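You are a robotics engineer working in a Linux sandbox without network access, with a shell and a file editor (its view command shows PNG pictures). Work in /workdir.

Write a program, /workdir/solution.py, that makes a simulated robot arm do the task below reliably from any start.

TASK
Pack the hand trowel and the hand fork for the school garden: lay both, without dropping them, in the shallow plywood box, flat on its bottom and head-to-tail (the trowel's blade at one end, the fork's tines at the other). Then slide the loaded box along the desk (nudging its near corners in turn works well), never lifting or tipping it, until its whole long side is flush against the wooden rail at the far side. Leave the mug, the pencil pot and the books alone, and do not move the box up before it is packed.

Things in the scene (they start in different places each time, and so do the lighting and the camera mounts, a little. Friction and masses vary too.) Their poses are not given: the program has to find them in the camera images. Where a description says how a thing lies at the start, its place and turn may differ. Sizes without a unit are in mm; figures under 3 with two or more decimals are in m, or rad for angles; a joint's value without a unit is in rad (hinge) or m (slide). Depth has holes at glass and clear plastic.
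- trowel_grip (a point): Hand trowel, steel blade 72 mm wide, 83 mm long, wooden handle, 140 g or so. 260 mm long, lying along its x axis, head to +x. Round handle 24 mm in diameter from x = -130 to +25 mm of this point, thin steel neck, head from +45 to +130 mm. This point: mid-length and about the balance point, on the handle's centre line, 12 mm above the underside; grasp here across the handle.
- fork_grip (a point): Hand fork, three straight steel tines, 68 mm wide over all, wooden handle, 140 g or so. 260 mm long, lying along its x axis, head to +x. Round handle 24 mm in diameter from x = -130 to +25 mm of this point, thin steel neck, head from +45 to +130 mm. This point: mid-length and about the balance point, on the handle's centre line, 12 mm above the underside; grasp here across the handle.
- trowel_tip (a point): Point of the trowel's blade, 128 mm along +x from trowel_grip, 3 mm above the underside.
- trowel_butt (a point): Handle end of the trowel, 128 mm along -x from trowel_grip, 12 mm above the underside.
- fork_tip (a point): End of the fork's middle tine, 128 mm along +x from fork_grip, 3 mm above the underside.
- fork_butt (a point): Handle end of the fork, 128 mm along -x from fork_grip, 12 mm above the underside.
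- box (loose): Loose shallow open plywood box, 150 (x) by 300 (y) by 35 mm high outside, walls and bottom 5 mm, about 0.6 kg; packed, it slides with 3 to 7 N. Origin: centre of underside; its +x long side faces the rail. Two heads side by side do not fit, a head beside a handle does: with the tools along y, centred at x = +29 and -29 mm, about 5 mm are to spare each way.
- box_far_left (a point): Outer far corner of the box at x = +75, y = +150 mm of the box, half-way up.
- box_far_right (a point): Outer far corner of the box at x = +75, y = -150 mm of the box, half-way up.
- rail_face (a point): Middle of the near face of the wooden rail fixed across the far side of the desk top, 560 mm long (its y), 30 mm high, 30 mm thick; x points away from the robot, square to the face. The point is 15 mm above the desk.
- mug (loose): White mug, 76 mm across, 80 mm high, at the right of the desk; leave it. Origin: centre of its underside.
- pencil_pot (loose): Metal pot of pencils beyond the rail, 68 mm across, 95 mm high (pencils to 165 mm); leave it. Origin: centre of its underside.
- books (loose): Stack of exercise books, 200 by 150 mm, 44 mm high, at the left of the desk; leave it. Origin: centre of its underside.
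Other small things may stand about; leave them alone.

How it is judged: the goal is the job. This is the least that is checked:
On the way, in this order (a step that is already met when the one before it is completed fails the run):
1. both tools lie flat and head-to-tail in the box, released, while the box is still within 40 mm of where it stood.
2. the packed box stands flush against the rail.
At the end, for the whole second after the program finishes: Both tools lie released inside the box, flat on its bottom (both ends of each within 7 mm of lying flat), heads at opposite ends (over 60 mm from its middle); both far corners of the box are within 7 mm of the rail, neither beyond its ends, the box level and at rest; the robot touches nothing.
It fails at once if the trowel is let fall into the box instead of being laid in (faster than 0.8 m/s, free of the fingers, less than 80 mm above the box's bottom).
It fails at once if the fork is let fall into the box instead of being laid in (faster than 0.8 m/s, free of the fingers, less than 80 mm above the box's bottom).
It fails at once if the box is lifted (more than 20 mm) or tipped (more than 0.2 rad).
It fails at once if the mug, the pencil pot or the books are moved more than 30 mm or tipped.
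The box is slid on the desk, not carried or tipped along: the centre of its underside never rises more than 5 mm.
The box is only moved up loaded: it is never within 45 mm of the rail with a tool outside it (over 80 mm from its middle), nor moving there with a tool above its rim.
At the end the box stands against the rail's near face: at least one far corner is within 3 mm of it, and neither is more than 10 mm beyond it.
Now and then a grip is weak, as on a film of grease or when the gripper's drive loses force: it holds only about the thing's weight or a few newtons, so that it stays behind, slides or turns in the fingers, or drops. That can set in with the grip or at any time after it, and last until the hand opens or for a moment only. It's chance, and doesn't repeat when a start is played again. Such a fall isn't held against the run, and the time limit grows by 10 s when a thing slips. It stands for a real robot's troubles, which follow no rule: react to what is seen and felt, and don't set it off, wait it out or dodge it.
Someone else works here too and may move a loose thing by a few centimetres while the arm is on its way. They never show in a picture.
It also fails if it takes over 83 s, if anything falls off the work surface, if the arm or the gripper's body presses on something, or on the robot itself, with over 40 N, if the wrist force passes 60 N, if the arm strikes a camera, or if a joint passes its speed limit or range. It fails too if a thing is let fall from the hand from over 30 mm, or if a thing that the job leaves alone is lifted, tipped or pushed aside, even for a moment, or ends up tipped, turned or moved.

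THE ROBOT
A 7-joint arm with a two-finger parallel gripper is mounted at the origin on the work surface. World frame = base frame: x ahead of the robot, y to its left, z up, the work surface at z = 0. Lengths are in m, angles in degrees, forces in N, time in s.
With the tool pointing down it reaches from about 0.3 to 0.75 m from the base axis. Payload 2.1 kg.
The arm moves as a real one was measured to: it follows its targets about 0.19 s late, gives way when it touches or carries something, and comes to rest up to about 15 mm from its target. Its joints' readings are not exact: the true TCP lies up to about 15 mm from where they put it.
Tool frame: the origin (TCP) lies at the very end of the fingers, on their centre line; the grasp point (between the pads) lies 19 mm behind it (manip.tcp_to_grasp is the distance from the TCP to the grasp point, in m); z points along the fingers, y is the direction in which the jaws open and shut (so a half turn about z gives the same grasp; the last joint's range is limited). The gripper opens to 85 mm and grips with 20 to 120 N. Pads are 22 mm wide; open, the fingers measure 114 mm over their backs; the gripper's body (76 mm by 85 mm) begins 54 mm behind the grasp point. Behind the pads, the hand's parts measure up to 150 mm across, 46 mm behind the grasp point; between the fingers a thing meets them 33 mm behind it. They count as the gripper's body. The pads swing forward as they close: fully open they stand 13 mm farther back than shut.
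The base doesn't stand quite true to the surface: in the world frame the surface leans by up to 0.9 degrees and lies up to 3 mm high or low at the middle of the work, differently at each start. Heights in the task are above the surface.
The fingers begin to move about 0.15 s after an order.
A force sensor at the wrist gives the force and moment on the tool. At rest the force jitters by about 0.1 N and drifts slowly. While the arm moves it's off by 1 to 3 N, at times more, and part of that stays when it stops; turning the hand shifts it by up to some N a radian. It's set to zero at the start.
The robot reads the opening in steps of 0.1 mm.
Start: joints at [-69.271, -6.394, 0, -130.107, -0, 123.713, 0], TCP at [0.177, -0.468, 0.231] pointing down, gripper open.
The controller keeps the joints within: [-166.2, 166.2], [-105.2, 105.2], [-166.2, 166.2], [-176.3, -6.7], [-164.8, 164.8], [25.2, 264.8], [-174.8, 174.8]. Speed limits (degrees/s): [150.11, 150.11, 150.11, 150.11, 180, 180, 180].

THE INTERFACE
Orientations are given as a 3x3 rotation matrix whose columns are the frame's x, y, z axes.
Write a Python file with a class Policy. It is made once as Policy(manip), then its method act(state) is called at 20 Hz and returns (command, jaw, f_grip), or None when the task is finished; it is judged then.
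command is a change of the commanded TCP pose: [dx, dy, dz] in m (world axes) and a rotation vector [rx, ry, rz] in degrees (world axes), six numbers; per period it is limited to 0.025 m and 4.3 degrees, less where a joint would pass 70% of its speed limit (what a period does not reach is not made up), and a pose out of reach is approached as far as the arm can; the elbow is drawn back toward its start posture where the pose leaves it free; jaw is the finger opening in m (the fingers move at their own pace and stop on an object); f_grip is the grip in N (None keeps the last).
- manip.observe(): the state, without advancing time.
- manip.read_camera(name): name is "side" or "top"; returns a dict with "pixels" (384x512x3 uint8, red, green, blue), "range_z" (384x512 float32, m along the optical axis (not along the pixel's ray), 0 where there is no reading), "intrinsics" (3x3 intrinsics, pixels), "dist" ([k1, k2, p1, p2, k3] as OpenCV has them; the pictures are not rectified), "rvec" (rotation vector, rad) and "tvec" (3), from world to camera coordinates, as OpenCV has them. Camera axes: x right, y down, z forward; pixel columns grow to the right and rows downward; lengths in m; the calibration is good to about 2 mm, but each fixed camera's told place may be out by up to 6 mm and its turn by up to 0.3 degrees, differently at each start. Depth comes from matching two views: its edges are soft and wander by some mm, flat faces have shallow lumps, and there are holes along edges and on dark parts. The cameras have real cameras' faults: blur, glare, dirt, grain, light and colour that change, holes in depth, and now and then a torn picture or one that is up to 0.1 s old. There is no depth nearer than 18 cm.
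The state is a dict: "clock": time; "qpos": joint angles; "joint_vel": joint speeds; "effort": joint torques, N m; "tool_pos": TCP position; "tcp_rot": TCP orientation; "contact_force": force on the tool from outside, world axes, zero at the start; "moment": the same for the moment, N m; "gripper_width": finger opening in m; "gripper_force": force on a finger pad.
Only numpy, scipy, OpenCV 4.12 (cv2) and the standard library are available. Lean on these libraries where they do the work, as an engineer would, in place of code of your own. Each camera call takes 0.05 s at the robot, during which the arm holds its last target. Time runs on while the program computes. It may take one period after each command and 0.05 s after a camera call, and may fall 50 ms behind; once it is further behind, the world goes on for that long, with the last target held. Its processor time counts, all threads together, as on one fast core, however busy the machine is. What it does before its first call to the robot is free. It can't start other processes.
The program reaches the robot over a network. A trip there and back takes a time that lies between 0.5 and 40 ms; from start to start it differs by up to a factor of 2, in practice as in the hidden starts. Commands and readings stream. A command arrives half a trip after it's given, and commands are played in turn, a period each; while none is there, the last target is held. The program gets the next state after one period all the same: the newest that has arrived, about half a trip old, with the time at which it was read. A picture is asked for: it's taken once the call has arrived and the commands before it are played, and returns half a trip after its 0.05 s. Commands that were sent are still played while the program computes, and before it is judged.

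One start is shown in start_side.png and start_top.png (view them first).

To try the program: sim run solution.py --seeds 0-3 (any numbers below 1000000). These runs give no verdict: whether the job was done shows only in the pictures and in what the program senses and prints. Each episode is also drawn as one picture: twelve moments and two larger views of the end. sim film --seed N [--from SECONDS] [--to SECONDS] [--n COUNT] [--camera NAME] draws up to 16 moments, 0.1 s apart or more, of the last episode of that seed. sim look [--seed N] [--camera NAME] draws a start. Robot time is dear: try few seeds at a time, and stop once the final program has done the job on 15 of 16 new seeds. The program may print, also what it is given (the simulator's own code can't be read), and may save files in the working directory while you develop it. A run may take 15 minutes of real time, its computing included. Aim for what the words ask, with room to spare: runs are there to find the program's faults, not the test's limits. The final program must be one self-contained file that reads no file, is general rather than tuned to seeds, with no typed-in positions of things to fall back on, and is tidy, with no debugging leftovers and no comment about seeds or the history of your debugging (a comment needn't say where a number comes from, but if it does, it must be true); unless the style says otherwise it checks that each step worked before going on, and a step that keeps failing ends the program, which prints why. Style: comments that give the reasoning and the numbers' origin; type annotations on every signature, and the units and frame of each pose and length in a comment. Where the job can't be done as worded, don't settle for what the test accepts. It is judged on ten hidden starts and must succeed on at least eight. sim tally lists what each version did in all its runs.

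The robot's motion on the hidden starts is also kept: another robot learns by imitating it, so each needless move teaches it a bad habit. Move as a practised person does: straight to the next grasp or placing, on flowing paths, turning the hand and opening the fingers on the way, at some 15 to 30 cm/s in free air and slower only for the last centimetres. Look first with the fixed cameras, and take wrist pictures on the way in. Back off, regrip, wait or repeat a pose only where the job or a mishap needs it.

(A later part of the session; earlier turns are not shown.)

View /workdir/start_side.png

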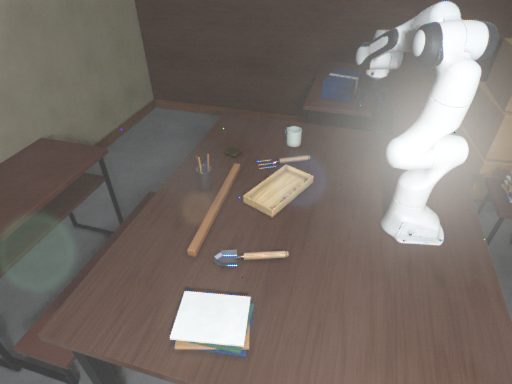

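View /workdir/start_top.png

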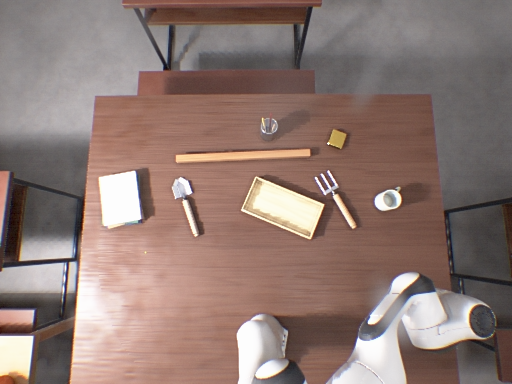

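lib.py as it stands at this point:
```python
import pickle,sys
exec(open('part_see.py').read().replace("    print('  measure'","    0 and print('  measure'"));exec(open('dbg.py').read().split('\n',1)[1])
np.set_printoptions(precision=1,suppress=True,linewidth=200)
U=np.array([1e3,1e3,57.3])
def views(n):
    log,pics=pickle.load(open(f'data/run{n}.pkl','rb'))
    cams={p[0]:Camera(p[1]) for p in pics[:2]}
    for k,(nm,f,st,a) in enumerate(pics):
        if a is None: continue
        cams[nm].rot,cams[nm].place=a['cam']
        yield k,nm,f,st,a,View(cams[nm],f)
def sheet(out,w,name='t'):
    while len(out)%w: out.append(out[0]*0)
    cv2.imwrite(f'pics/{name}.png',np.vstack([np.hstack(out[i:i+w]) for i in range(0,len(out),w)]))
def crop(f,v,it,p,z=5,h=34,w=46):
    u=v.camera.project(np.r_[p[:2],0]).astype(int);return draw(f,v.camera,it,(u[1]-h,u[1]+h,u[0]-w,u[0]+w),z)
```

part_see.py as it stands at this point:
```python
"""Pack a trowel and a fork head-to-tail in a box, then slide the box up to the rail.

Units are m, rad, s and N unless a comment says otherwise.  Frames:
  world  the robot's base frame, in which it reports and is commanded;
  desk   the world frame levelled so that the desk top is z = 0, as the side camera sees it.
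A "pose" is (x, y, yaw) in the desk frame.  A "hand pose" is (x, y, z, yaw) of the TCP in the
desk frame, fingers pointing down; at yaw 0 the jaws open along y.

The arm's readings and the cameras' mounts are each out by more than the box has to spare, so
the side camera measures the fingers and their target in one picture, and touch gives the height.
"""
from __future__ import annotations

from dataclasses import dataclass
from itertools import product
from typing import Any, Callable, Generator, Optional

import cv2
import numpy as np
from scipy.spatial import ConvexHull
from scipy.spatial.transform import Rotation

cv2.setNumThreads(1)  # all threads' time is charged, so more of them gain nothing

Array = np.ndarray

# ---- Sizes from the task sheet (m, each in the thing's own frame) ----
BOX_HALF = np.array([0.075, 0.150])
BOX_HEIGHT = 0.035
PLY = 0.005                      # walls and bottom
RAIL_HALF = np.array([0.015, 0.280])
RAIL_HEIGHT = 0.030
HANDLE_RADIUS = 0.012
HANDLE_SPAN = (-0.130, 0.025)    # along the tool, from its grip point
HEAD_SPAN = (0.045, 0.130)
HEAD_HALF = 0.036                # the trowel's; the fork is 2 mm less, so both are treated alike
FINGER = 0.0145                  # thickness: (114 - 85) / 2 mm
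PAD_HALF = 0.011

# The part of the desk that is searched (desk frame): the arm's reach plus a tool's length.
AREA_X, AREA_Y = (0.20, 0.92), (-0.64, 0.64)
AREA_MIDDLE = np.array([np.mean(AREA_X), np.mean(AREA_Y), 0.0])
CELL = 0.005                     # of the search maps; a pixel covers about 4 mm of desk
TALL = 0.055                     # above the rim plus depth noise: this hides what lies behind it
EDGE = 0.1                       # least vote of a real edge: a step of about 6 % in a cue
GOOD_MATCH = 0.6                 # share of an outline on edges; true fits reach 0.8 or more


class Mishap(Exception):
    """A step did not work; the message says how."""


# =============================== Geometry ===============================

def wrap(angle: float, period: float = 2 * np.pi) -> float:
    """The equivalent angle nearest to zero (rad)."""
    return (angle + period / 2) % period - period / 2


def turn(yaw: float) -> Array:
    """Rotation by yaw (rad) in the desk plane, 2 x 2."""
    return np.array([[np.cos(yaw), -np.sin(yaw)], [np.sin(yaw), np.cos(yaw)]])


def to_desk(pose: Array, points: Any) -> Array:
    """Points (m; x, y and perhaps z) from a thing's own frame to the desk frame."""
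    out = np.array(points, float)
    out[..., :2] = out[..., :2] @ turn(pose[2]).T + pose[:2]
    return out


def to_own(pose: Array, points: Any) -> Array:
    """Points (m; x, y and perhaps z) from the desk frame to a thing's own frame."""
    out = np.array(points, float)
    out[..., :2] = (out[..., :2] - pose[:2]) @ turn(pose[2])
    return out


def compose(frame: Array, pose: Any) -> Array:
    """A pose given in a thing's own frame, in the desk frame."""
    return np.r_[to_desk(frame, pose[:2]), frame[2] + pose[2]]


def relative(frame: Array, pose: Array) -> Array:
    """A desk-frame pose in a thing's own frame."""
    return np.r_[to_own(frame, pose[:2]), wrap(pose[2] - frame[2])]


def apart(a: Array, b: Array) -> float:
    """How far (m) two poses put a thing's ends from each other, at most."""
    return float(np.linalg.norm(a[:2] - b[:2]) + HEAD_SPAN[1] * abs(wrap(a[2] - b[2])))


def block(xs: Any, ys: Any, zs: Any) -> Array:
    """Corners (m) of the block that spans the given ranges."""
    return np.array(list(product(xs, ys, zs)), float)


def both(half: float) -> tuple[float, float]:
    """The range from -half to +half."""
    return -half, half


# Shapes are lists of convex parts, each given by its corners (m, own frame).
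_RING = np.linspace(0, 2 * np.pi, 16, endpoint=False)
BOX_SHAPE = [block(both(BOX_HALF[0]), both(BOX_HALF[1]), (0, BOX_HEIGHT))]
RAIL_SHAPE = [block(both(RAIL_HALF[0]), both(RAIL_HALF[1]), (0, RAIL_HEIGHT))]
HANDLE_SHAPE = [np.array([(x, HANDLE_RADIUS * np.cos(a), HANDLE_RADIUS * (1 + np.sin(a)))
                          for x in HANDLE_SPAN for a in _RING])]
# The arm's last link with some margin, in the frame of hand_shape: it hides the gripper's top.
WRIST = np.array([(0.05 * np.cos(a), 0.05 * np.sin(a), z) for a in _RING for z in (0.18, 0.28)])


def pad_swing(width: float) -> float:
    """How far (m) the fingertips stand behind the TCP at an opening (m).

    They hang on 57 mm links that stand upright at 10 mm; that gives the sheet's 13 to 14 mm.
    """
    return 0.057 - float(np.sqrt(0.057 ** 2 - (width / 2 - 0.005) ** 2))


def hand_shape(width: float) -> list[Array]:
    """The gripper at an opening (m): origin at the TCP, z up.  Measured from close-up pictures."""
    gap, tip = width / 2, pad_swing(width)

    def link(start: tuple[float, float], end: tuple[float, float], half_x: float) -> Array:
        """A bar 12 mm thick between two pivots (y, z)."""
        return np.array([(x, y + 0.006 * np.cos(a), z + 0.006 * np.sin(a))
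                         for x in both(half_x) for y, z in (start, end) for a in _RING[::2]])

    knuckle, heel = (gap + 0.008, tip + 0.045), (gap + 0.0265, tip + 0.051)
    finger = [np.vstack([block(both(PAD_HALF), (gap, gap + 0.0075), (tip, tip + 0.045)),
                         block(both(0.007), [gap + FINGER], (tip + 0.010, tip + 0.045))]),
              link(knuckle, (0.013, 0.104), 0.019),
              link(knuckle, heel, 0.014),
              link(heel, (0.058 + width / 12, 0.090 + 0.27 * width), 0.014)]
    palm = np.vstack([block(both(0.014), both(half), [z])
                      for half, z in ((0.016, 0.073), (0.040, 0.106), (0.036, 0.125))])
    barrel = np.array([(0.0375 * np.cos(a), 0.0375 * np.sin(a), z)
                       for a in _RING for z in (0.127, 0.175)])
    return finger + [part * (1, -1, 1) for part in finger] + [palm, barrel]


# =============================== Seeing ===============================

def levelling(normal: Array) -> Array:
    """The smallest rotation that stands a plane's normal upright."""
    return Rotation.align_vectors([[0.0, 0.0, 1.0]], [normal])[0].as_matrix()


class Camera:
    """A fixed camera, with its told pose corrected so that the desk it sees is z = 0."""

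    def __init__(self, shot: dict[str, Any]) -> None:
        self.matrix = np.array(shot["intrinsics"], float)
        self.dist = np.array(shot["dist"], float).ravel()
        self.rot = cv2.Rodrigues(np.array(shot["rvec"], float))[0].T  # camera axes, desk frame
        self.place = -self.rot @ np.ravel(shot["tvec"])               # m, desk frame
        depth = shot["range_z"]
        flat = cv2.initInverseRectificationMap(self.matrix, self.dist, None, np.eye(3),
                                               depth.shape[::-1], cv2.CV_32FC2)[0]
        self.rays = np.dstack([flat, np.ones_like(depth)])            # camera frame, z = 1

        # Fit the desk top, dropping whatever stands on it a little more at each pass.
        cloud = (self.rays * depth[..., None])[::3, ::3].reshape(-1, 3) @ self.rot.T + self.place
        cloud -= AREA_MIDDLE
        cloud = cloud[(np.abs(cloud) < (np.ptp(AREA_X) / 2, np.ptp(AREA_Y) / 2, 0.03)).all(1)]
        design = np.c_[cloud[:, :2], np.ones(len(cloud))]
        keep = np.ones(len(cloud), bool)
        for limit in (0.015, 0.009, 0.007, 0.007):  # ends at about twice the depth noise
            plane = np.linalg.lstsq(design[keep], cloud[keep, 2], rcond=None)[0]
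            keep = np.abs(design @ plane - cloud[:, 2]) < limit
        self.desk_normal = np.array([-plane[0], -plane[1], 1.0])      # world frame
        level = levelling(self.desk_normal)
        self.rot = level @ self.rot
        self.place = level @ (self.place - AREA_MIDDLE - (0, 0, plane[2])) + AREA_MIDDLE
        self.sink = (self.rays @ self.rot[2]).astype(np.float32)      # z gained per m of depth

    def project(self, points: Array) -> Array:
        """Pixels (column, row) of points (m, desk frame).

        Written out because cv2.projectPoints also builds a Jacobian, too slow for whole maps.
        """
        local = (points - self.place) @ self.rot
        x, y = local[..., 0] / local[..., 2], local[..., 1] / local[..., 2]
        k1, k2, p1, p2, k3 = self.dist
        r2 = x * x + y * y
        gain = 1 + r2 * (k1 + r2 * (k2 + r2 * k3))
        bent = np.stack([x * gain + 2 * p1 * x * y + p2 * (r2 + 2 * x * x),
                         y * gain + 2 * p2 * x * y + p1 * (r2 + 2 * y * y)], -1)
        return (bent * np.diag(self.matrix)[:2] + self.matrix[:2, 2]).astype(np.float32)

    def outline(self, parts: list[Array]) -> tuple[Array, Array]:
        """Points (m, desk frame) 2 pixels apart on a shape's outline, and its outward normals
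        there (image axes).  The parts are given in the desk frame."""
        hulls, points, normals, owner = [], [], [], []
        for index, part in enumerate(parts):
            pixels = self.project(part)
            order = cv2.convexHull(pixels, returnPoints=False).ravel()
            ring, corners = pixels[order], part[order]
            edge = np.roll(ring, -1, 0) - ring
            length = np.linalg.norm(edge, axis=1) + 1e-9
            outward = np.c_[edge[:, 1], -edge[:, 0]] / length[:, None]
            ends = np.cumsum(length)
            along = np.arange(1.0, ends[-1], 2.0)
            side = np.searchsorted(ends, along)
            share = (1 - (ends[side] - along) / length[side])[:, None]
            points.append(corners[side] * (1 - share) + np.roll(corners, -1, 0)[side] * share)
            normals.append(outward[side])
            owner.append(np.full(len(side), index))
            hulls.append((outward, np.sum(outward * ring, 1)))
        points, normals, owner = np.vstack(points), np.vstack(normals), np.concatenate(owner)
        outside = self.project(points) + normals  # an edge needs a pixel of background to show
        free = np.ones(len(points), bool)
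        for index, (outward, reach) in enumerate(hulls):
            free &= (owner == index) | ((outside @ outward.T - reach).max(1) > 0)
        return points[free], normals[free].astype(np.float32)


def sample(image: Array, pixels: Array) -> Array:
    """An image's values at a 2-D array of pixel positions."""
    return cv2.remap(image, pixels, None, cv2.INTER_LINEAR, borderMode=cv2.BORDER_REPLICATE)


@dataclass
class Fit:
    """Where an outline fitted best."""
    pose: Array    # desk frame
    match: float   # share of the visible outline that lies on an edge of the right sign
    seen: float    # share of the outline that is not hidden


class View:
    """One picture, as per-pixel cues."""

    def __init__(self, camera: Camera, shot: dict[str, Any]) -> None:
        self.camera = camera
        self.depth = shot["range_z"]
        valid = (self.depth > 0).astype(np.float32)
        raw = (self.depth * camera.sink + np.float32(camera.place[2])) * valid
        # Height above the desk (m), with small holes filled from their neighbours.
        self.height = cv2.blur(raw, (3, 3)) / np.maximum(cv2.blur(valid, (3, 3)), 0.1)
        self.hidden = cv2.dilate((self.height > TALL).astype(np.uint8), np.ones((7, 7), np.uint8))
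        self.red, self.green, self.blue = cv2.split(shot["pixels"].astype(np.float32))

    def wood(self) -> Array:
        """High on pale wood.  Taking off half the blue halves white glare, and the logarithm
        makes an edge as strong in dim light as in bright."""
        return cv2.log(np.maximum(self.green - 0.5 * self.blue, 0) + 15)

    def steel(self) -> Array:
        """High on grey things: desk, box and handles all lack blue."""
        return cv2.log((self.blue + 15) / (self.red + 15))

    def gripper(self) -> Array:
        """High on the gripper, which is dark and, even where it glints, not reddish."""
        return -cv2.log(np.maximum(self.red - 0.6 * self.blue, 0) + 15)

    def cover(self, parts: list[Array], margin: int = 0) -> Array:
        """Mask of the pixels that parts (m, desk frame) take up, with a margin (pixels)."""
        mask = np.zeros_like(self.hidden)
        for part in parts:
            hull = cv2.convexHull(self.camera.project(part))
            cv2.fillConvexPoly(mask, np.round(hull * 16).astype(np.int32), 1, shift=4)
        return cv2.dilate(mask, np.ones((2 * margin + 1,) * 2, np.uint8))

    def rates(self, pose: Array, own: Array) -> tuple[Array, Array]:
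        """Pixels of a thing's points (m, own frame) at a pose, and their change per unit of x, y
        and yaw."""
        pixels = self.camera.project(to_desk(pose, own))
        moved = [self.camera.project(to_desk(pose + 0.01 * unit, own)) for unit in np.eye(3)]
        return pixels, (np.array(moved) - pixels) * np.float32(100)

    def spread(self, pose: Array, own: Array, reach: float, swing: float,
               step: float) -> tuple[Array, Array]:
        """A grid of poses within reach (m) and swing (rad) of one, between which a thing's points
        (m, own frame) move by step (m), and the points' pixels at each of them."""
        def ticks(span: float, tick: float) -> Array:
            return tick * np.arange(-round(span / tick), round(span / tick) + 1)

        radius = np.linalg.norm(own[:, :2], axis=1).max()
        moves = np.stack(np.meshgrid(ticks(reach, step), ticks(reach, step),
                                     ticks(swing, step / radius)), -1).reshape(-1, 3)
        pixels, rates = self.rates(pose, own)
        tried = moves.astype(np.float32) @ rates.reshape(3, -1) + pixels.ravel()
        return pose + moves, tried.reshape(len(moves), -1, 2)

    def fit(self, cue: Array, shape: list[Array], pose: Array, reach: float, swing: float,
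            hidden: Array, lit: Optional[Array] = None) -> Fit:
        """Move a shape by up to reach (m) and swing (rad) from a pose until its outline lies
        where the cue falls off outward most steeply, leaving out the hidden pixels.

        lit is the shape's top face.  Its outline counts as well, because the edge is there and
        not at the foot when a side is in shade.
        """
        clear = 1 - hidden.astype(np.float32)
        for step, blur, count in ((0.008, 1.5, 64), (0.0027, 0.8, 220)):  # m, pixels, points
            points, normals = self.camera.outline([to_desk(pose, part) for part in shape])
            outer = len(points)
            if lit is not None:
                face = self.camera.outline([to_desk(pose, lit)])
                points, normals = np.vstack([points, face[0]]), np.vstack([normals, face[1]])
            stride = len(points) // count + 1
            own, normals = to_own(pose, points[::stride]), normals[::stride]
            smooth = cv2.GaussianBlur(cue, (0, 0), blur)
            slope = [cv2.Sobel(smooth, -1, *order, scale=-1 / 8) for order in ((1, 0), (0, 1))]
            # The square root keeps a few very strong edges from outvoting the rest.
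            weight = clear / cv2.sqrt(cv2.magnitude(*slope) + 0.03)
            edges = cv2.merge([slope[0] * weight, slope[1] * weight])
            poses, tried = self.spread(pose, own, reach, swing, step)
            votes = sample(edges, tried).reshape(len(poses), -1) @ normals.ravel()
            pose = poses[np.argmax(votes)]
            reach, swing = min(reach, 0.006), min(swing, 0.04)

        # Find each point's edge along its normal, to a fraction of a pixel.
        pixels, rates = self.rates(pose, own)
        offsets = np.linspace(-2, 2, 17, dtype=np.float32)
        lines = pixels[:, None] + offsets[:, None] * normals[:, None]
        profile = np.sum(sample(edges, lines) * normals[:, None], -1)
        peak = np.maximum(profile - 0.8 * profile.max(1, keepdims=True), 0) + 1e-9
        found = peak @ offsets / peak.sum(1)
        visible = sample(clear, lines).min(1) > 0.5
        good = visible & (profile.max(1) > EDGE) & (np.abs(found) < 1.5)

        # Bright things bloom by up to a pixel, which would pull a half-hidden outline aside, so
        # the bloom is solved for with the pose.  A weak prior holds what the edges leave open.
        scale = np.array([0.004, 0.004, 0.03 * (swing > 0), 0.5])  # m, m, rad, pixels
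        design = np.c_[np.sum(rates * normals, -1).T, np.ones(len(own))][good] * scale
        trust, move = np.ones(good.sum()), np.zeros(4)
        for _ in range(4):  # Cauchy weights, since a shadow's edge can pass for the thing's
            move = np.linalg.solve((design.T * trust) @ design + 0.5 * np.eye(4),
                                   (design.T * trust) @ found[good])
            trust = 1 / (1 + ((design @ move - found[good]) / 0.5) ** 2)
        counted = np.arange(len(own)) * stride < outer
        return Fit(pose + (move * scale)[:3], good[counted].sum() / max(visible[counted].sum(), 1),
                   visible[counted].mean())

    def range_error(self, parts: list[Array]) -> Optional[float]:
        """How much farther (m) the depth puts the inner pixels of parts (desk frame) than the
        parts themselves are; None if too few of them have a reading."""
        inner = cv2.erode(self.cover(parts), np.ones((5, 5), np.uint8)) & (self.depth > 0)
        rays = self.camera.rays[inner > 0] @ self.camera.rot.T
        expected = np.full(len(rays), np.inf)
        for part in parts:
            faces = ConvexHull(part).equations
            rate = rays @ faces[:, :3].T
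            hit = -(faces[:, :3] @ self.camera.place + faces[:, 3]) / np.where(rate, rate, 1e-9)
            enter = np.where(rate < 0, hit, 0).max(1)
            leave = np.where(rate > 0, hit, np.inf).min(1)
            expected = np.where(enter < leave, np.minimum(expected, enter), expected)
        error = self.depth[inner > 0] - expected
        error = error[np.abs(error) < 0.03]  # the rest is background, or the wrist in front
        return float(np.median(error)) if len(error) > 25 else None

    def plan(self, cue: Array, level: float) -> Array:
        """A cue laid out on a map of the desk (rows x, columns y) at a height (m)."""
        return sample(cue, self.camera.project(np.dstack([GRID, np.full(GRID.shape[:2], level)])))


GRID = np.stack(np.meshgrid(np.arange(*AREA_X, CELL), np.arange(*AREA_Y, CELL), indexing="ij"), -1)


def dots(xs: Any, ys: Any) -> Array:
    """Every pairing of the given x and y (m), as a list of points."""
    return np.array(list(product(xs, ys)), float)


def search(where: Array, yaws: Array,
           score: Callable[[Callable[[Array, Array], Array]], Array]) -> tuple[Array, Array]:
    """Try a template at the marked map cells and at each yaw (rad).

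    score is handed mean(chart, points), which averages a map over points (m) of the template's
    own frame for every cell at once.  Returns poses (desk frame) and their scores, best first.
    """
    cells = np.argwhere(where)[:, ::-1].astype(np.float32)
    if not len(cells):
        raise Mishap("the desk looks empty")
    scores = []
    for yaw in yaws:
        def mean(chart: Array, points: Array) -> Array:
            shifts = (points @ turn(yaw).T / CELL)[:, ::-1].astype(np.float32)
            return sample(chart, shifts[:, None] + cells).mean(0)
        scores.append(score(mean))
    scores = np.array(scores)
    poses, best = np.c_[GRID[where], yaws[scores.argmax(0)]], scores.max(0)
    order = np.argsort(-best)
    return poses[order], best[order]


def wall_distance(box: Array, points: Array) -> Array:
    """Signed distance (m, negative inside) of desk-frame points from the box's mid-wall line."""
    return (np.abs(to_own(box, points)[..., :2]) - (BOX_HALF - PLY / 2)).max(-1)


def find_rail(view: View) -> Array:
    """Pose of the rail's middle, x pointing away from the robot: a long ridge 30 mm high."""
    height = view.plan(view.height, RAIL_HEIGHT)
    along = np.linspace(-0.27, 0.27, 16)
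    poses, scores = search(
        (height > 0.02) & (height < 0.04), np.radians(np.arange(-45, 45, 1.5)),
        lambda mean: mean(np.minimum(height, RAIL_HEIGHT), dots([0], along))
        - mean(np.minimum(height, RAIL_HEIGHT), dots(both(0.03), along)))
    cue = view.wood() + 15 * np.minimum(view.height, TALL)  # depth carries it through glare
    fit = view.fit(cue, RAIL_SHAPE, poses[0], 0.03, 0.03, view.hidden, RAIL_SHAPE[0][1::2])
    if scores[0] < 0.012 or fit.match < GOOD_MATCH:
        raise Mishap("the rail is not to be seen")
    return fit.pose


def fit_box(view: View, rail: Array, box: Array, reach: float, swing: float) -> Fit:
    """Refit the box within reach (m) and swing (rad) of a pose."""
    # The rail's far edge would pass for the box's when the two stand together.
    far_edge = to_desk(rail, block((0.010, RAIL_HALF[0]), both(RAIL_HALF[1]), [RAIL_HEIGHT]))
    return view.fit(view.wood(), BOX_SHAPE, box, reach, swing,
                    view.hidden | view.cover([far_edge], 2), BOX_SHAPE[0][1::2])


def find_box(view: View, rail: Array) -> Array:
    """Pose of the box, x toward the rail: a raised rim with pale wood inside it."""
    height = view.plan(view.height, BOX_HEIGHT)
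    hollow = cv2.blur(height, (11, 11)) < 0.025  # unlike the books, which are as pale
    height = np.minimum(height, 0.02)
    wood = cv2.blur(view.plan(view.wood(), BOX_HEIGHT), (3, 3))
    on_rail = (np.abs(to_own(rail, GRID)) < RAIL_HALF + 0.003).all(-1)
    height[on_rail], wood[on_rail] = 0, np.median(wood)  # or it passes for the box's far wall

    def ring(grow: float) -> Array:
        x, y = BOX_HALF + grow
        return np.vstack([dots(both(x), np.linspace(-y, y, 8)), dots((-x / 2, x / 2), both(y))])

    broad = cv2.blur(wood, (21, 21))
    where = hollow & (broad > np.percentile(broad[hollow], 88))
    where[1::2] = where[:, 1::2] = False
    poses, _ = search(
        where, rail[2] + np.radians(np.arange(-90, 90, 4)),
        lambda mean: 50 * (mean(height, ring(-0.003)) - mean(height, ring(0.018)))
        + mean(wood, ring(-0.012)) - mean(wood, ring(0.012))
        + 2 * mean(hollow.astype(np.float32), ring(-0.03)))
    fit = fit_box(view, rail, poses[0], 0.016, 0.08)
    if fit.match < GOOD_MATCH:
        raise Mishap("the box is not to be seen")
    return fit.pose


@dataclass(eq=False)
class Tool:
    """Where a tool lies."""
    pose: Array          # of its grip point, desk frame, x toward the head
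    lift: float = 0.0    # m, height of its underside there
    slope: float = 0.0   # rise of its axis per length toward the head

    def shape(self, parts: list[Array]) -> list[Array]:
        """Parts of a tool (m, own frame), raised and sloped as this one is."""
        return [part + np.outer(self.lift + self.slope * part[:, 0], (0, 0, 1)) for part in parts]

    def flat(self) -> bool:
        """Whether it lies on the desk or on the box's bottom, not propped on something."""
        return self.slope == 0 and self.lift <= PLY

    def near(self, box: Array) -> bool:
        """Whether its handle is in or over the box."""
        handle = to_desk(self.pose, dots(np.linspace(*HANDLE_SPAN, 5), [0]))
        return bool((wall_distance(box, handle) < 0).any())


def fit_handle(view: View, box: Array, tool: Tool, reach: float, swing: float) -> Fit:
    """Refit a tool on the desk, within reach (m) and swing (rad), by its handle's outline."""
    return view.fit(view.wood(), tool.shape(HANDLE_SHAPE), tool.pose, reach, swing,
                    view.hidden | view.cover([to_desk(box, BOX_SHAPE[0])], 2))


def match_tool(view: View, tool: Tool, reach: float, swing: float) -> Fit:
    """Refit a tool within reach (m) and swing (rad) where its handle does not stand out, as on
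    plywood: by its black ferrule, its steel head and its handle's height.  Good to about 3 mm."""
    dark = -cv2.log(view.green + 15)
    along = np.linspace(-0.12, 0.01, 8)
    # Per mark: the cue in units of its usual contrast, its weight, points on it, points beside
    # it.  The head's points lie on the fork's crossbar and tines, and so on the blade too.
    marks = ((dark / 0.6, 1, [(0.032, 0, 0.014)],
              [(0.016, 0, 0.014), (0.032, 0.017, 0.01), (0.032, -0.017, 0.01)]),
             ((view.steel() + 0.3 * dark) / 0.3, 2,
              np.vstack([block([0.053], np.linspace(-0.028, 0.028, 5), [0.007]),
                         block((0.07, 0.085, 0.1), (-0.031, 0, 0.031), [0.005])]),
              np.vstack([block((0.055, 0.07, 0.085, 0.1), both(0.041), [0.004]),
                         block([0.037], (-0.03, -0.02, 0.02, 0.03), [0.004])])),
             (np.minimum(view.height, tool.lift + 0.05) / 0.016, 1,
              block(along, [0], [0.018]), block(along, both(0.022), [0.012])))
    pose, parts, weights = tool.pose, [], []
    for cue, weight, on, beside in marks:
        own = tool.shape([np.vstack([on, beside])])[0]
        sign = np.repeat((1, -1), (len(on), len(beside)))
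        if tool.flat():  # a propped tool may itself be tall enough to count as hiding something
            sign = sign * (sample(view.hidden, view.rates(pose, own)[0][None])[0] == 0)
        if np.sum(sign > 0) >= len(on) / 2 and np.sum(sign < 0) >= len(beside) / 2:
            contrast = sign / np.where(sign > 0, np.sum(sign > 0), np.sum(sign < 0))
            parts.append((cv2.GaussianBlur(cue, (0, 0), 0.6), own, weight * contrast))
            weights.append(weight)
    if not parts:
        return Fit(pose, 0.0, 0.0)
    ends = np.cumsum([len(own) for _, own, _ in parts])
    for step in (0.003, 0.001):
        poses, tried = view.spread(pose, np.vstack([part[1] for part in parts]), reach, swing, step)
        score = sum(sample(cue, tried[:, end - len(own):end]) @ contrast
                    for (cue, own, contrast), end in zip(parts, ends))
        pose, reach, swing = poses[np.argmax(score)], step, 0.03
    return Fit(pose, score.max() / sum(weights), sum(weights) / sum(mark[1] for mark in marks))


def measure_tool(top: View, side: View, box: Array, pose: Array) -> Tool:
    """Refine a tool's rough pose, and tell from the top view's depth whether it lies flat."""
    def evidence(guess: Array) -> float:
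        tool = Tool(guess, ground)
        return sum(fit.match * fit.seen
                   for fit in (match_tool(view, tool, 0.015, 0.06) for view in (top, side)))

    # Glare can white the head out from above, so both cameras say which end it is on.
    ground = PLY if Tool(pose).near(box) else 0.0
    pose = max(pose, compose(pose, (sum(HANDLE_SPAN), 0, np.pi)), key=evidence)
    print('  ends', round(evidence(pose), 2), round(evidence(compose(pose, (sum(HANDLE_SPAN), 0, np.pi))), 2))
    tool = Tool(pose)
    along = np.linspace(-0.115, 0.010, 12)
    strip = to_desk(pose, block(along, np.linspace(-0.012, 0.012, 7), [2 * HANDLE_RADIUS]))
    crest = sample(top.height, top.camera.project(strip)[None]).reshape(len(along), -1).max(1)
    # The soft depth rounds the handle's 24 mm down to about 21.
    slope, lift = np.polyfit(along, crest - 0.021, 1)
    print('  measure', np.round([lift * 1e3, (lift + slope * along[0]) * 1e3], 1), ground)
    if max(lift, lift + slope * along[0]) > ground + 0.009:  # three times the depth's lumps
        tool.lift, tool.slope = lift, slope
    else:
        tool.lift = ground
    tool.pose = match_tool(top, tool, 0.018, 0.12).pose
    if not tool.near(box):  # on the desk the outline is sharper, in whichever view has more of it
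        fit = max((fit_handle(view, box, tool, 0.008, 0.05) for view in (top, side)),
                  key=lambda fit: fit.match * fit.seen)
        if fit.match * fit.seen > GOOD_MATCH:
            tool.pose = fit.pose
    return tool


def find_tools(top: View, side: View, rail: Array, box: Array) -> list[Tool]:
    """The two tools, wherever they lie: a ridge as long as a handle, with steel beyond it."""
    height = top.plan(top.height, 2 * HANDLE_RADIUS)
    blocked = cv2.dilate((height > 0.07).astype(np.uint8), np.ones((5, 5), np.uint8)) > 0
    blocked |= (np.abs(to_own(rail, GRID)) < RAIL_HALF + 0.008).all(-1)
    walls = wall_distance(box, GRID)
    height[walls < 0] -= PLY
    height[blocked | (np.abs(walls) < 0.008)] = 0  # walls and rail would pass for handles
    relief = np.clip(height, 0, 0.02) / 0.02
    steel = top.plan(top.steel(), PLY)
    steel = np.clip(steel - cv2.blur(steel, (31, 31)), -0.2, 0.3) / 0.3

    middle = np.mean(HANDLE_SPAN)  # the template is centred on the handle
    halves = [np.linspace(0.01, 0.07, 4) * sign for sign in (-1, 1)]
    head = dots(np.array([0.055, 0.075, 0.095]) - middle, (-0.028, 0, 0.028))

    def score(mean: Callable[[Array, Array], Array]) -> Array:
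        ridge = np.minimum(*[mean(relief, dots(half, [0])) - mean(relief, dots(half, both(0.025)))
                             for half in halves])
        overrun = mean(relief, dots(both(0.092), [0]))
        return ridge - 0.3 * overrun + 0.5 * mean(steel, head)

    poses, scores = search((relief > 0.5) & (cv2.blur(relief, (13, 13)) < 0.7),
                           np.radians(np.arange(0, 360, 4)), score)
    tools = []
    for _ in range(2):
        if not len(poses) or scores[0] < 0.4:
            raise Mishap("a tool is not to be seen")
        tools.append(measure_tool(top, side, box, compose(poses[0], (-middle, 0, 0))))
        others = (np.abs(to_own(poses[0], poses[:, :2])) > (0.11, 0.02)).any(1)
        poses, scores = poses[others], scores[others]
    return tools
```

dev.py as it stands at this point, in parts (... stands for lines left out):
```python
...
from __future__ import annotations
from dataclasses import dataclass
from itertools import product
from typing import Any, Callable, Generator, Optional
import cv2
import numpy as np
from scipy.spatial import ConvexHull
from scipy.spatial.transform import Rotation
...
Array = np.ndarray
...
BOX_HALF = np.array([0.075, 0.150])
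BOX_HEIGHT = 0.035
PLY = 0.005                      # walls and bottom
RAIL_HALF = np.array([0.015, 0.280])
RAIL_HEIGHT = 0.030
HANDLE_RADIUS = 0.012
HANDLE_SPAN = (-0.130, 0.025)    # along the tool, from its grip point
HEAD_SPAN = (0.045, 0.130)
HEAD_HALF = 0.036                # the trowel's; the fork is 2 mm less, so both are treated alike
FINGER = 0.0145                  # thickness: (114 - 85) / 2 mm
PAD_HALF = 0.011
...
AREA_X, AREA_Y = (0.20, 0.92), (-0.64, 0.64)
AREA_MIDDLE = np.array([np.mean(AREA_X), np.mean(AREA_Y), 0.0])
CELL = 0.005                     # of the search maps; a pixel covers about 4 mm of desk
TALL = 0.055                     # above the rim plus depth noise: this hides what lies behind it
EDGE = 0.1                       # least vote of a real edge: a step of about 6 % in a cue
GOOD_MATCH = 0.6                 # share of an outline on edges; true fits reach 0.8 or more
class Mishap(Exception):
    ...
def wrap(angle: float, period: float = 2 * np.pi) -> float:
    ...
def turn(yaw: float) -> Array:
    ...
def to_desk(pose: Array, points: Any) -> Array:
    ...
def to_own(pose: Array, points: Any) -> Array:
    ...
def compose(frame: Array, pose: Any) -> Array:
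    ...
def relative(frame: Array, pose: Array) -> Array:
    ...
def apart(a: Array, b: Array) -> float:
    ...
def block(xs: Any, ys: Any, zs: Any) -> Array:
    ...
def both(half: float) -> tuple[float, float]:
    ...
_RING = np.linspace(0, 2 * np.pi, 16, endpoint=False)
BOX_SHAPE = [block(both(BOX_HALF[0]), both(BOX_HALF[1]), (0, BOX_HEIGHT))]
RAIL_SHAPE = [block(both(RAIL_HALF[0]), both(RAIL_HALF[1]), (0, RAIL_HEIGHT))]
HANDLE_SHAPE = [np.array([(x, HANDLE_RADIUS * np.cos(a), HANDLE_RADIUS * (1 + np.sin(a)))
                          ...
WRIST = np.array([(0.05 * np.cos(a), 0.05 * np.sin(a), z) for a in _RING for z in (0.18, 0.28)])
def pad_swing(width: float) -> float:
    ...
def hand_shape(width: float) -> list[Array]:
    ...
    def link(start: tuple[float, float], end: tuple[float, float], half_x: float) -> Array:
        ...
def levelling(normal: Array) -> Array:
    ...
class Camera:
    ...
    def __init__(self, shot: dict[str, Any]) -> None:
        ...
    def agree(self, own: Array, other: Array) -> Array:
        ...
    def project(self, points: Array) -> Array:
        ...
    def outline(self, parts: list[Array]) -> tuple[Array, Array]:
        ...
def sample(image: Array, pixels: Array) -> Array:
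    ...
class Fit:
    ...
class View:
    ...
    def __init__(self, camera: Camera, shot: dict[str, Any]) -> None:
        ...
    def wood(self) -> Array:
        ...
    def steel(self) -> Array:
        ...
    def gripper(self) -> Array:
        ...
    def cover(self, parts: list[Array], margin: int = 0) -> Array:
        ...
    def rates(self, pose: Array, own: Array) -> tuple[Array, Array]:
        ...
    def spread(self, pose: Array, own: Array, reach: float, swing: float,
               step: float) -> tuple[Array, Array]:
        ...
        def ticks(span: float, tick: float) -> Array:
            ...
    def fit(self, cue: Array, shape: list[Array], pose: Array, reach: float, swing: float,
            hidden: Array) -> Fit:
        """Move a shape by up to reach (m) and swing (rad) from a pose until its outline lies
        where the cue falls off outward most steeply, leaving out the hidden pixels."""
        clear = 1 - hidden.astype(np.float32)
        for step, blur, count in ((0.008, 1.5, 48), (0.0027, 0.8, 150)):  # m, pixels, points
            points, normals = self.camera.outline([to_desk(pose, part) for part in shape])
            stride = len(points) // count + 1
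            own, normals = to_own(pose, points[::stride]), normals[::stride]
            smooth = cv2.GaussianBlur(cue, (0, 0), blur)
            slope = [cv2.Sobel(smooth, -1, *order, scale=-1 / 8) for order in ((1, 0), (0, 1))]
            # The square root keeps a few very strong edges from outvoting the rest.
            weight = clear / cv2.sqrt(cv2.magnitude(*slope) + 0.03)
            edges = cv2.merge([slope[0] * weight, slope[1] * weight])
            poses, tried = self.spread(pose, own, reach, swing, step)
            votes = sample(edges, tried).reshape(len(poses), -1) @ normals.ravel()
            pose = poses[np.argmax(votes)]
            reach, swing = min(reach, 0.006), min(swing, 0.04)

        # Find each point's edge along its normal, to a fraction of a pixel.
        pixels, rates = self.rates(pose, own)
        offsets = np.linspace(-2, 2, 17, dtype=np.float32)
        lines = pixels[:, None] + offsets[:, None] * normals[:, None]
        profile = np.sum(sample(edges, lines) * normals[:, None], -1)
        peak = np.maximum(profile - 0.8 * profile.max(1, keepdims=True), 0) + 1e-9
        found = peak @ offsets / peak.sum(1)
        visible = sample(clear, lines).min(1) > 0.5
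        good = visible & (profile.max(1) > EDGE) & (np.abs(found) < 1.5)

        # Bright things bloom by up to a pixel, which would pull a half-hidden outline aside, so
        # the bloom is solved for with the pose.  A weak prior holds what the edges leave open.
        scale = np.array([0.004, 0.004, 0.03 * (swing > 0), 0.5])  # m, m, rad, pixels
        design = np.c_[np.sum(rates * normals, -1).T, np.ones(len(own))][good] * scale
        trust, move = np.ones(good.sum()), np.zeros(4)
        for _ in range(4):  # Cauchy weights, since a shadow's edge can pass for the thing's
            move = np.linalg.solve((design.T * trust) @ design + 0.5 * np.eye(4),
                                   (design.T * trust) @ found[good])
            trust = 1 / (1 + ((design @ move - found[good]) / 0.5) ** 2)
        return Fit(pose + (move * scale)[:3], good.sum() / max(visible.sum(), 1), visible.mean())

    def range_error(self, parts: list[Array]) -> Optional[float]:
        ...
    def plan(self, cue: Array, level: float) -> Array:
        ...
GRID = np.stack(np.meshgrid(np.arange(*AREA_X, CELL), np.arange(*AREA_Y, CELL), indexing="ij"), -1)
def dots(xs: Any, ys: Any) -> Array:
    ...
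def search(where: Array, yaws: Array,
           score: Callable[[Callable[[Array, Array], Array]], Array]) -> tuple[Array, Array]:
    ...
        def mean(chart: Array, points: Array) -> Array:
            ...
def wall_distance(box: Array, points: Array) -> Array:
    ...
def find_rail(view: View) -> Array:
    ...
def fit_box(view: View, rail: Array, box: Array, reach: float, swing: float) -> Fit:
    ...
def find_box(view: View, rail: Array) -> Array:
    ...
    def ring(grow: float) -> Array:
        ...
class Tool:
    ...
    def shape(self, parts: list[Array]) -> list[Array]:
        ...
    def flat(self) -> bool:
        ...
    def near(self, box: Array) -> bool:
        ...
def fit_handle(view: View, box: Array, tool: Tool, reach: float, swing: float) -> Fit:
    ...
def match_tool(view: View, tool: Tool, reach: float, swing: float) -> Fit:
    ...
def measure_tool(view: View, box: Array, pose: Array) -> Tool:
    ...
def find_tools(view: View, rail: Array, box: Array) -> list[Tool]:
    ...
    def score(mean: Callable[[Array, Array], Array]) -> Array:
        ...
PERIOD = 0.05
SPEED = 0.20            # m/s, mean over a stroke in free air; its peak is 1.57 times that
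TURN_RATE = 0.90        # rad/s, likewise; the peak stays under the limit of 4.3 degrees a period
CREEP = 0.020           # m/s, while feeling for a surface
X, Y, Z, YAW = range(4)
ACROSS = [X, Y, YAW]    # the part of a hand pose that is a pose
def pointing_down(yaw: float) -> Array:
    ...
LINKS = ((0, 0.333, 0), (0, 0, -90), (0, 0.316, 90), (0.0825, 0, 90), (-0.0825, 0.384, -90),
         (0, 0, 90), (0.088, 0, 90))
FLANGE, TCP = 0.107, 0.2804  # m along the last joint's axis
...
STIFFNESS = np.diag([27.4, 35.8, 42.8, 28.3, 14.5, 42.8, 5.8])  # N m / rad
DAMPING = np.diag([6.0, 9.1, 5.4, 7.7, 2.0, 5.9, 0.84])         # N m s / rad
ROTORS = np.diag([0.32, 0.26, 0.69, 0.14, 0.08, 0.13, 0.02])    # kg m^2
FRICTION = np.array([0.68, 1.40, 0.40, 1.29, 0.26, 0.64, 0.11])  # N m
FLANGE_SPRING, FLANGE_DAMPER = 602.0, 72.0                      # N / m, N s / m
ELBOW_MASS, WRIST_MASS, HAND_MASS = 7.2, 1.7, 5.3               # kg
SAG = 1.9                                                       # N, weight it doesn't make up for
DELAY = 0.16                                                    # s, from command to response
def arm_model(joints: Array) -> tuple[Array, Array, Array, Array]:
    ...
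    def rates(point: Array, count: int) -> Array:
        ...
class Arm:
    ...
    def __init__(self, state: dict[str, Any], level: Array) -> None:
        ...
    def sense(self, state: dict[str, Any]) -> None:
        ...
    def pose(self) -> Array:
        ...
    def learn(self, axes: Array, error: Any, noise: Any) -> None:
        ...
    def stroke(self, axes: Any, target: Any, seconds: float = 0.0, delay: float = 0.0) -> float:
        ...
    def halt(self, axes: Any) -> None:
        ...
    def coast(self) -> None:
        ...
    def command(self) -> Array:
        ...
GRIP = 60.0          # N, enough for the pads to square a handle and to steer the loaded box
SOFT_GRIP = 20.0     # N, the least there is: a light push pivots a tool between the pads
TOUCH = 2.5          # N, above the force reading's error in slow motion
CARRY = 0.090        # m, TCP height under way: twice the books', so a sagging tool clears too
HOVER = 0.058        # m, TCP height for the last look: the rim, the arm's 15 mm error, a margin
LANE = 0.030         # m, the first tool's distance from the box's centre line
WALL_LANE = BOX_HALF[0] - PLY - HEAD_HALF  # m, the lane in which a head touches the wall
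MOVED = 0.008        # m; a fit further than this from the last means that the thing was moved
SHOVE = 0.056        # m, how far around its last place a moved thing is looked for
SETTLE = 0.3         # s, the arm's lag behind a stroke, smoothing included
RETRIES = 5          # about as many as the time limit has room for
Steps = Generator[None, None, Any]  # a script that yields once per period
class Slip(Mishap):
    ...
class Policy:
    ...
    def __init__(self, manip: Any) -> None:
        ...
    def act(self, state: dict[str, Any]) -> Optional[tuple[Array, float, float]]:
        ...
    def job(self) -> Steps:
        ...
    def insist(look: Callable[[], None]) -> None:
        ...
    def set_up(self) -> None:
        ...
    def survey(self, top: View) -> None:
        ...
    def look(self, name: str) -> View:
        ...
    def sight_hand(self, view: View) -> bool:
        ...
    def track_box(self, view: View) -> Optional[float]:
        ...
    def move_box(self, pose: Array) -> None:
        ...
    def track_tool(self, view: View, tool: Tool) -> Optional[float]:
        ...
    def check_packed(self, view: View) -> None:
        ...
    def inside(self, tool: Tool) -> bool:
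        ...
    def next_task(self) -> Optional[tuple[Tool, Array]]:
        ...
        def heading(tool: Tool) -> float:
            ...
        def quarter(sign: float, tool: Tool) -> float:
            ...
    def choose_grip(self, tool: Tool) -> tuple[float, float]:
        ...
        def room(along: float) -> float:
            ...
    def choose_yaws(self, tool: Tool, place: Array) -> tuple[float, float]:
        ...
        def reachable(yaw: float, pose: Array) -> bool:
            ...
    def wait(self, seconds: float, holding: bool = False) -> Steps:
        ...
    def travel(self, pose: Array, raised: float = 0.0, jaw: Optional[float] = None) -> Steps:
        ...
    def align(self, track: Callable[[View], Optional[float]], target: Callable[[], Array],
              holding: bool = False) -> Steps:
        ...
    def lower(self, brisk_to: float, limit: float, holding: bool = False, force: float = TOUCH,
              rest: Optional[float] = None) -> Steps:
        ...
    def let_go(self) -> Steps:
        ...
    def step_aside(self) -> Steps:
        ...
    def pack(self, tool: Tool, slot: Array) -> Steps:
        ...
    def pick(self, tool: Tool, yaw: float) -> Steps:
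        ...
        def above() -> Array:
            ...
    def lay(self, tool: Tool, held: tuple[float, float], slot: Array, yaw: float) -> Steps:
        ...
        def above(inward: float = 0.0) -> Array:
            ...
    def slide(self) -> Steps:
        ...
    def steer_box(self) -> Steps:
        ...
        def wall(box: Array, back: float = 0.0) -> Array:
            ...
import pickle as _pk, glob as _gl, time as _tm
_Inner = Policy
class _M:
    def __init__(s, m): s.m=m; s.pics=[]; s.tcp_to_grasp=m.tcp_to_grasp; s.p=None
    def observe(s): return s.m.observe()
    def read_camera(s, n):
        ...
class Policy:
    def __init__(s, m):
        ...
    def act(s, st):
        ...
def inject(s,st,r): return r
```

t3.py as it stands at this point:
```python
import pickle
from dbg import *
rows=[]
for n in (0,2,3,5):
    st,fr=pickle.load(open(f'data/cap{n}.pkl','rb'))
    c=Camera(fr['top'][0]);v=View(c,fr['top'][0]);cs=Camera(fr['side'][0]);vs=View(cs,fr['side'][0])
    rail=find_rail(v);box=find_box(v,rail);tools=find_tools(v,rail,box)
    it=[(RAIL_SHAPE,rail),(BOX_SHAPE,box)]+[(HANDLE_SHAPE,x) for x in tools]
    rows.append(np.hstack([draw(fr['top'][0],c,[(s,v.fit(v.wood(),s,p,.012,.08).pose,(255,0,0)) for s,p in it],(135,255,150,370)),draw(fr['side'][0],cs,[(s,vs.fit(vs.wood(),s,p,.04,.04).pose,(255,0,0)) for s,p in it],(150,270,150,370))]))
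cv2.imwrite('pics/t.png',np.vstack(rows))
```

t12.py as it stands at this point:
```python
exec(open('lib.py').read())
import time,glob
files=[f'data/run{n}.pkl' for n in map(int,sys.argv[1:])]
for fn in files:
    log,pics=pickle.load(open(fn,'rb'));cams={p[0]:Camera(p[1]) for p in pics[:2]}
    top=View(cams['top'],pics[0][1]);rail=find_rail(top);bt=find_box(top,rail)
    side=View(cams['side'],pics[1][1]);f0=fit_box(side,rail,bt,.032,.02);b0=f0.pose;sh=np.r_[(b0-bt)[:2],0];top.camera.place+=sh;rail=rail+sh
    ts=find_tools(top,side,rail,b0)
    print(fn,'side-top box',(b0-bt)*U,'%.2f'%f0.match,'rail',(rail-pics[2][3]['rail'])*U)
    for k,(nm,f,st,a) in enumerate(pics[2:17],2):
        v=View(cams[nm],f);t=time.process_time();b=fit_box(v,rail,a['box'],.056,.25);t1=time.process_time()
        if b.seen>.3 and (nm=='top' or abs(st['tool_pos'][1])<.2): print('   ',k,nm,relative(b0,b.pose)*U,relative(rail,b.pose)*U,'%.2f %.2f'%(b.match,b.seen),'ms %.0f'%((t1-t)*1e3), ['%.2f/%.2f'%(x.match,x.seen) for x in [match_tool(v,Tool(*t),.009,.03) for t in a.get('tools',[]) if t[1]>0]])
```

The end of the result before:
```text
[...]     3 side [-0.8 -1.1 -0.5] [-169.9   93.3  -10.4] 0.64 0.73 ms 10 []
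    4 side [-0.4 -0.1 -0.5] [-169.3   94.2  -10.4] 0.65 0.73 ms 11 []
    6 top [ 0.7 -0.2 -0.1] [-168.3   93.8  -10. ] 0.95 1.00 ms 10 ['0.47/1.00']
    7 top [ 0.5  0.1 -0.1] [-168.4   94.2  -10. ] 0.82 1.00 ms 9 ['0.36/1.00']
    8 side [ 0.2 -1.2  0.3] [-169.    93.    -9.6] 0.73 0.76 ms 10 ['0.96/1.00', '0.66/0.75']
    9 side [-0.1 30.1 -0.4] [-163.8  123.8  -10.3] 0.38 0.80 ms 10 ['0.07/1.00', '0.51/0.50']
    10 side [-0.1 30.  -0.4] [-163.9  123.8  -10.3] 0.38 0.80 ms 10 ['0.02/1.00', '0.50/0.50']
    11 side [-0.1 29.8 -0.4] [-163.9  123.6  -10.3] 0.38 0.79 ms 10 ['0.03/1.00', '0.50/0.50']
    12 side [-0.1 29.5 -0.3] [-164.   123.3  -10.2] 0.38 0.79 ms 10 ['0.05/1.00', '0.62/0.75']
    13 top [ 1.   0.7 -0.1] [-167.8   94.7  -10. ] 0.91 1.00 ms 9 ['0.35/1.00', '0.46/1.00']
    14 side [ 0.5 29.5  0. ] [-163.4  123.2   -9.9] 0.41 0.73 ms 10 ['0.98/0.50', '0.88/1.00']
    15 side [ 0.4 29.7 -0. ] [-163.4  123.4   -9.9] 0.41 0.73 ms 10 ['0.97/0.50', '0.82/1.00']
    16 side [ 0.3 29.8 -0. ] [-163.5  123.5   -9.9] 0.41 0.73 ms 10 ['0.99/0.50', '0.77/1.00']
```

```bash
cd /workdir; python - <<'E'
def rep(s,a,b):
    assert a in s,a
    return s.replace(a,b)
s=open('part_see.py').read()
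s=rep(s,"            if lit is not None:\n","            if lit is not None and step < 0.005:  # in the wide search it would settle on the foot\n")
s=rep(s,"((0.008, 1.5, 64),","((0.008, 1.5, 48),")
s=rep(s,'''    cue = view.wood() + 15 * np.minimum(view.height, TALL)  # depth carries it through glare
    fit = view.fit(cue, RAIL_SHAPE, poses[0], 0.03, 0.03, view.hidden, RAIL_SHAPE[0][1::2])
    if scores[0] < 0.012 or fit.match < GOOD_MATCH:
        raise Mishap("the rail is not to be seen")
    return fit.pose
''','''    if scores[0] < 0.012:
        raise Mishap("the rail is not to be seen")
    fit = view.fit(view.wood(), RAIL_SHAPE, poses[0], 0.03, 0.03, view.hidden)
    return fit.pose if fit.match > GOOD_MATCH else poses[0]  # in glare, depth alone must do
''')
s=rep(s,"(view.steel() + 0.3 * dark)","(view.steel() + (0.3 if tool.lift > 0 else G) * dark)")
s=rep(s,"EDGE = 0.1 ","G = 0\nEDGE = 0.1 ")
open('part_see.py','w').write(s)
E
cat > t14.py <<'E'
exec(open('lib.py').read())
S=[(lambda fr:(fr['top'][0],fr['side'][0]))(pickle.load(open(f'data/cap{n}.pkl','rb'))[1]) for n in range(8)]+[(lambda p:(p[0][1],p[1][1]))(pickle.load(open(f'data/run{n}.pkl','rb'))[1]) for n in range(8,12)]
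for a,b in S:
    top,side=View(Camera(a),a),View(Camera(b),b);rail=find_rail(top);bt=find_box(top,rail);b0=fit_box(side,rail,bt,.032,.02).pose;sh=np.r_[(b0-bt)[:2],0];top.camera.place+=sh;rail=rail+sh
    G=0;ts=find_tools(top,side,rail,b0)
    for t in ts:
        r=[]
        for G in (.3,0,-.3):
            r.append([10*(match_tool(v,t,.015,.06).match-match_tool(v,Tool(compose(t.pose,(-.105,0,np.pi))),.015,.06).match) for v in (top,side)])
        print(round(t.pose[2]*57.3),np.array(r).ravel())
E
python t14.py | grep -v ends; python t12.py 1 4 5 6 7 8 9 10 11 | sed 's/array//g' | grep -v 'ends\|top '
```

```text
353 [2.6 1.3 5.6 3.7 9.  5.9]
334 [3.2 5.2 4.1 6.7 5.8 8.2]
345 [3.3 4.6 4.5 6.5 6.5 8.4]
345 [2.3 3.1 4.3 3.7 6.8 5. ]
347 [2.7 3.1 5.4 4.  8.1 5.1]
26 [3.9 3.1 4.8 5.3 6.1 7.5]
346 [1.4 0.9 2.7 1.5 4.8 4.1]
14 [1.2 4.7 2.3 5.3 4.1 6.7]
1 [ 7.   2.4  8.4  4.1 10.6  7. ]
354 [2.8 3.1 5.1 3.3 8.4 4.9]
45 [3.1 3.2 5.2 5.2 8.4 7.2]
15 [5.1 5.3 6.  6.6 7.9 8.4]
347 [1.6 2.  2.6 2.6 4.7 3.8]
34 [0.4 2.6 1.3 4.4 2.4 6.8]
354 [5.2 4.  6.4 5.5 7.9 7. ]
356 [3.  3.2 5.2 3.7 7.7 4.6]
4 [ 3.5  2.5  6.8  4.5 10.8  6.5]
334 [4.6 4.4 6.4 5.5 8.8 6.6]
330 [1.2 4.  4.6 3.9 8.1 4.9]
19 [1.9 4.1 2.5 6.7 3.4 9.5]
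43 [2.  2.1 3.6 3.1 6.5 4.2]
346 [4.1 2.7 6.5 4.7 8.2 6.7]
12 [1.  0.2 1.9 1.6 3.5 3.1]
2 [0.5 1.3 0.6 2.4 0.7 3.5]
    3 side [0.4 0.1 0.5] [-240.3  -49.9  -19.8] 0.91 0.73 ms 9 []
    6 side [0.9 0.5 0.1] [-239.7  -49.7  -20.1] 1.00 0.75 ms 9 []
    7 side [ 0.2 -0.6 -0. ] [-240.7  -50.5  -20.2] 1.00 0.66 ms 9 []
    8 side [ 41.   44.2 -10.1] [-187.   -22.4  -30.3] 0.31 0.86 ms 9 []
    10 side [142.8  54.2  20.8] [-88.  -48.3   0.6] 0.91 0.52 ms 11 []
    11 side [142.   53.2  20.5] [-89.1 -48.9   0.3] 0.95 0.60 ms 10 []
    3 side [0.3 0.5 0.1] [-152.5  -73.3   10.9] 1.00 0.75 ms 9 []
    6 side [ 0.5 -0.1  0.2] [-152.2  -73.8   11. ] 1.00 0.67 ms 9 ['1.21/0.75']
    7 side [0.5 0.3 0.1] [-152.2  -73.4   10.9] 1.00 0.74 ms 9 ['1.20/0.50', '1.18/1.00']
    8 side [ 58.9 -10.2 -10. ] [-92.9 -72.8   0.8] 1.00 0.56 ms 10 ['1.05/1.00', '1.06/1.00']
    3 side [-0.2 -0.1 -0.1] [-237.5   86.    -8.3] 1.00 0.70 ms 10 []
    6 side [0.2 0.  0.1] [-237.1   86.2   -8.1] 1.00 0.75 ms 10 ['1.23/0.75']
    7 side [0.3 0.3 0.2] [-236.9   86.4   -8.1] 1.00 0.71 ms 9 ['1.01/1.00', '1.23/0.25']
    8 side [145.9  21.9   8. ] [-89.7  87.   -0.2] 0.98 0.59 ms 9 ['0.98/1.00', '0.90/1.00']
    3 side [ 1.1 -0.   0.2] [-122.8  102.4    0.2] 0.96 0.74 ms 9 []
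    6 side [2.  1.2 0.4] [-121.9  103.7    0.3] 0.97 0.74 ms 9 ['1.02/0.75']
    7 side [ 0.4 -0.4 -0.2] [-123.5  102.1   -0.3] 0.87 0.71 ms 10 ['1.14/0.25', '1.06/1.00']
    8 side [33.  -9.7  1.2] [-91.   92.7   1.1] 0.78 0.55 ms 9 ['1.09/1.00', '1.14/1.00']
    3 side [-0.2  0.1 -0.4] [-207.6  -74.2  -20.2] 1.00 0.69 ms 10 []
    7 side [ 0.5 -0.3 -0.3] [-207.   -74.8  -20.1] 1.00 0.77 ms 9 ['1.40/0.25']
    8 side [ 0.4 -1.2 -0.5] [-207.5  -75.6  -20.3] 1.00 0.65 ms 8 ['1.15/0.50', '0.84/0.75']
    9 side [109.7  42.6  21.2] [-89.8 -71.5   1.3] 0.94 0.57 ms 9 ['0.90/1.00', '0.94/1.00']
    5 side [-0.4 -0.1 -0.2] [-245.2  -77.7  -20.5] 0.97 1.00 ms 10 []
    6 side [-0.6 -0.4  0. ] [-245.4  -77.9  -20.3] 1.00 0.69 ms 10 []
    9 side [ 0.3 -0.4  0.1] [-244.6  -78.2  -20.2] 1.00 0.78 ms 9 ['0.94/0.50']
    10 side [ 0.6 -0.4  0.3] [-244.3  -78.3  -20. ] 1.00 0.64 ms 10 ['1.13/1.00', '0.90/0.25']
    11 side [142.6  55.2  20.6] [-91.8 -75.4   0.4] 1.00 0.72 ms 10 ['0.96/1.00', '0.79/1.00']
    5 side [ 0.2 -0.2  0.1] [-308.4   76.1   25.4] 1.00 0.86 ms 10 ['1.18/1.00']
    6 side [ 0.3 -0.3  0.3] [-308.2   76.    25.7] 1.00 0.75 ms 9 ['0.53/1.00']
    9 side [0.4 0.1 0.3] [-308.3   76.5   25.7] 1.00 0.73 ms 9 ['0.98/1.00']
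    10 side [ 0.4 -0.1  0.3] [-308.2   76.3   25.7] 1.00 0.82 ms 9 ['0.98/1.00', '1.05/1.00']
    11 side [199.7 -86.  -23.7] [-91.3  84.1   1.7] 0.95 0.63 ms 9 ['1.10/1.00', '1.03/0.75']
    3 side [ 0.  -0.3 -0. ] [-167.8  102.3   19.4] 1.00 0.74 ms 10 []
    7 side [-0.1 -1.4 -0.1] [-167.6  101.2   19.3] 1.00 0.73 ms 9 ['1.14/1.00', '1.31/1.00']
    8 side [-0.3 -1.3 -0.3] [-167.7  101.2   19.1] 1.00 0.74 ms 9 ['0.25/1.00', '1.35/1.00']
    10 side [ 0.1 -0.8 -0.1] [-167.5  101.8   19.3] 1.00 0.78 ms 10 ['1.09/1.00', '1.36/1.00']
    11 side [ 69.5 -31.8 -18.6] [-91.8  95.6   0.8] 0.98 0.54 ms 10 ['1.22/1.00', '0.95/1.00']
    3 side [ 0.3 -1.   0.1] [-171.3   93.8   -9.9] 0.70 0.73 ms 10 []
    4 side [-0.4 -0.1 -0.4] [-171.8   94.8  -10.4] 0.65 0.73 ms 9 []
    8 side [ 0.2 -1.2  0.3] [-171.4   93.6   -9.7] 0.73 0.76 ms 9 ['0.96/1.00', '0.66/0.75']
    9 side [-0.2 -1.2 -0.1] [-171.8   93.7  -10.1] 0.73 0.78 ms 9 ['0.07/1.00', '0.51/0.50']
    10 side [-0.2 -1.2 -0.1] [-171.8   93.6  -10. ] 0.73 0.78 ms 10 ['0.02/1.00', '0.50/0.50']
    11 side [-0.2 -1.5 -0.1] [-171.8   93.4  -10. ] 0.71 0.78 ms 9 ['0.03/1.00', '0.50/0.50']
    12 side [-0.1 -1.8 -0.1] [-171.8   93.1  -10. ] 0.71 0.78 ms 10 ['0.05/1.00', '0.62/0.75']
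    14 side [ 0.7 -1.5  0.2] [-171.    93.2   -9.7] 0.75 0.68 ms 10 ['0.98/0.50', '0.88/1.00']
    15 side [ 0.7 -1.1  0.2] [-170.9   93.6   -9.8] 0.75 0.68 ms 10 ['0.97/0.50', '0.82/1.00']
    16 side [ 0.6 -1.   0.1] [-171.    93.8   -9.9] 0.75 0.67 ms 9 ['0.99/0.50', '0.77/1.00']
```

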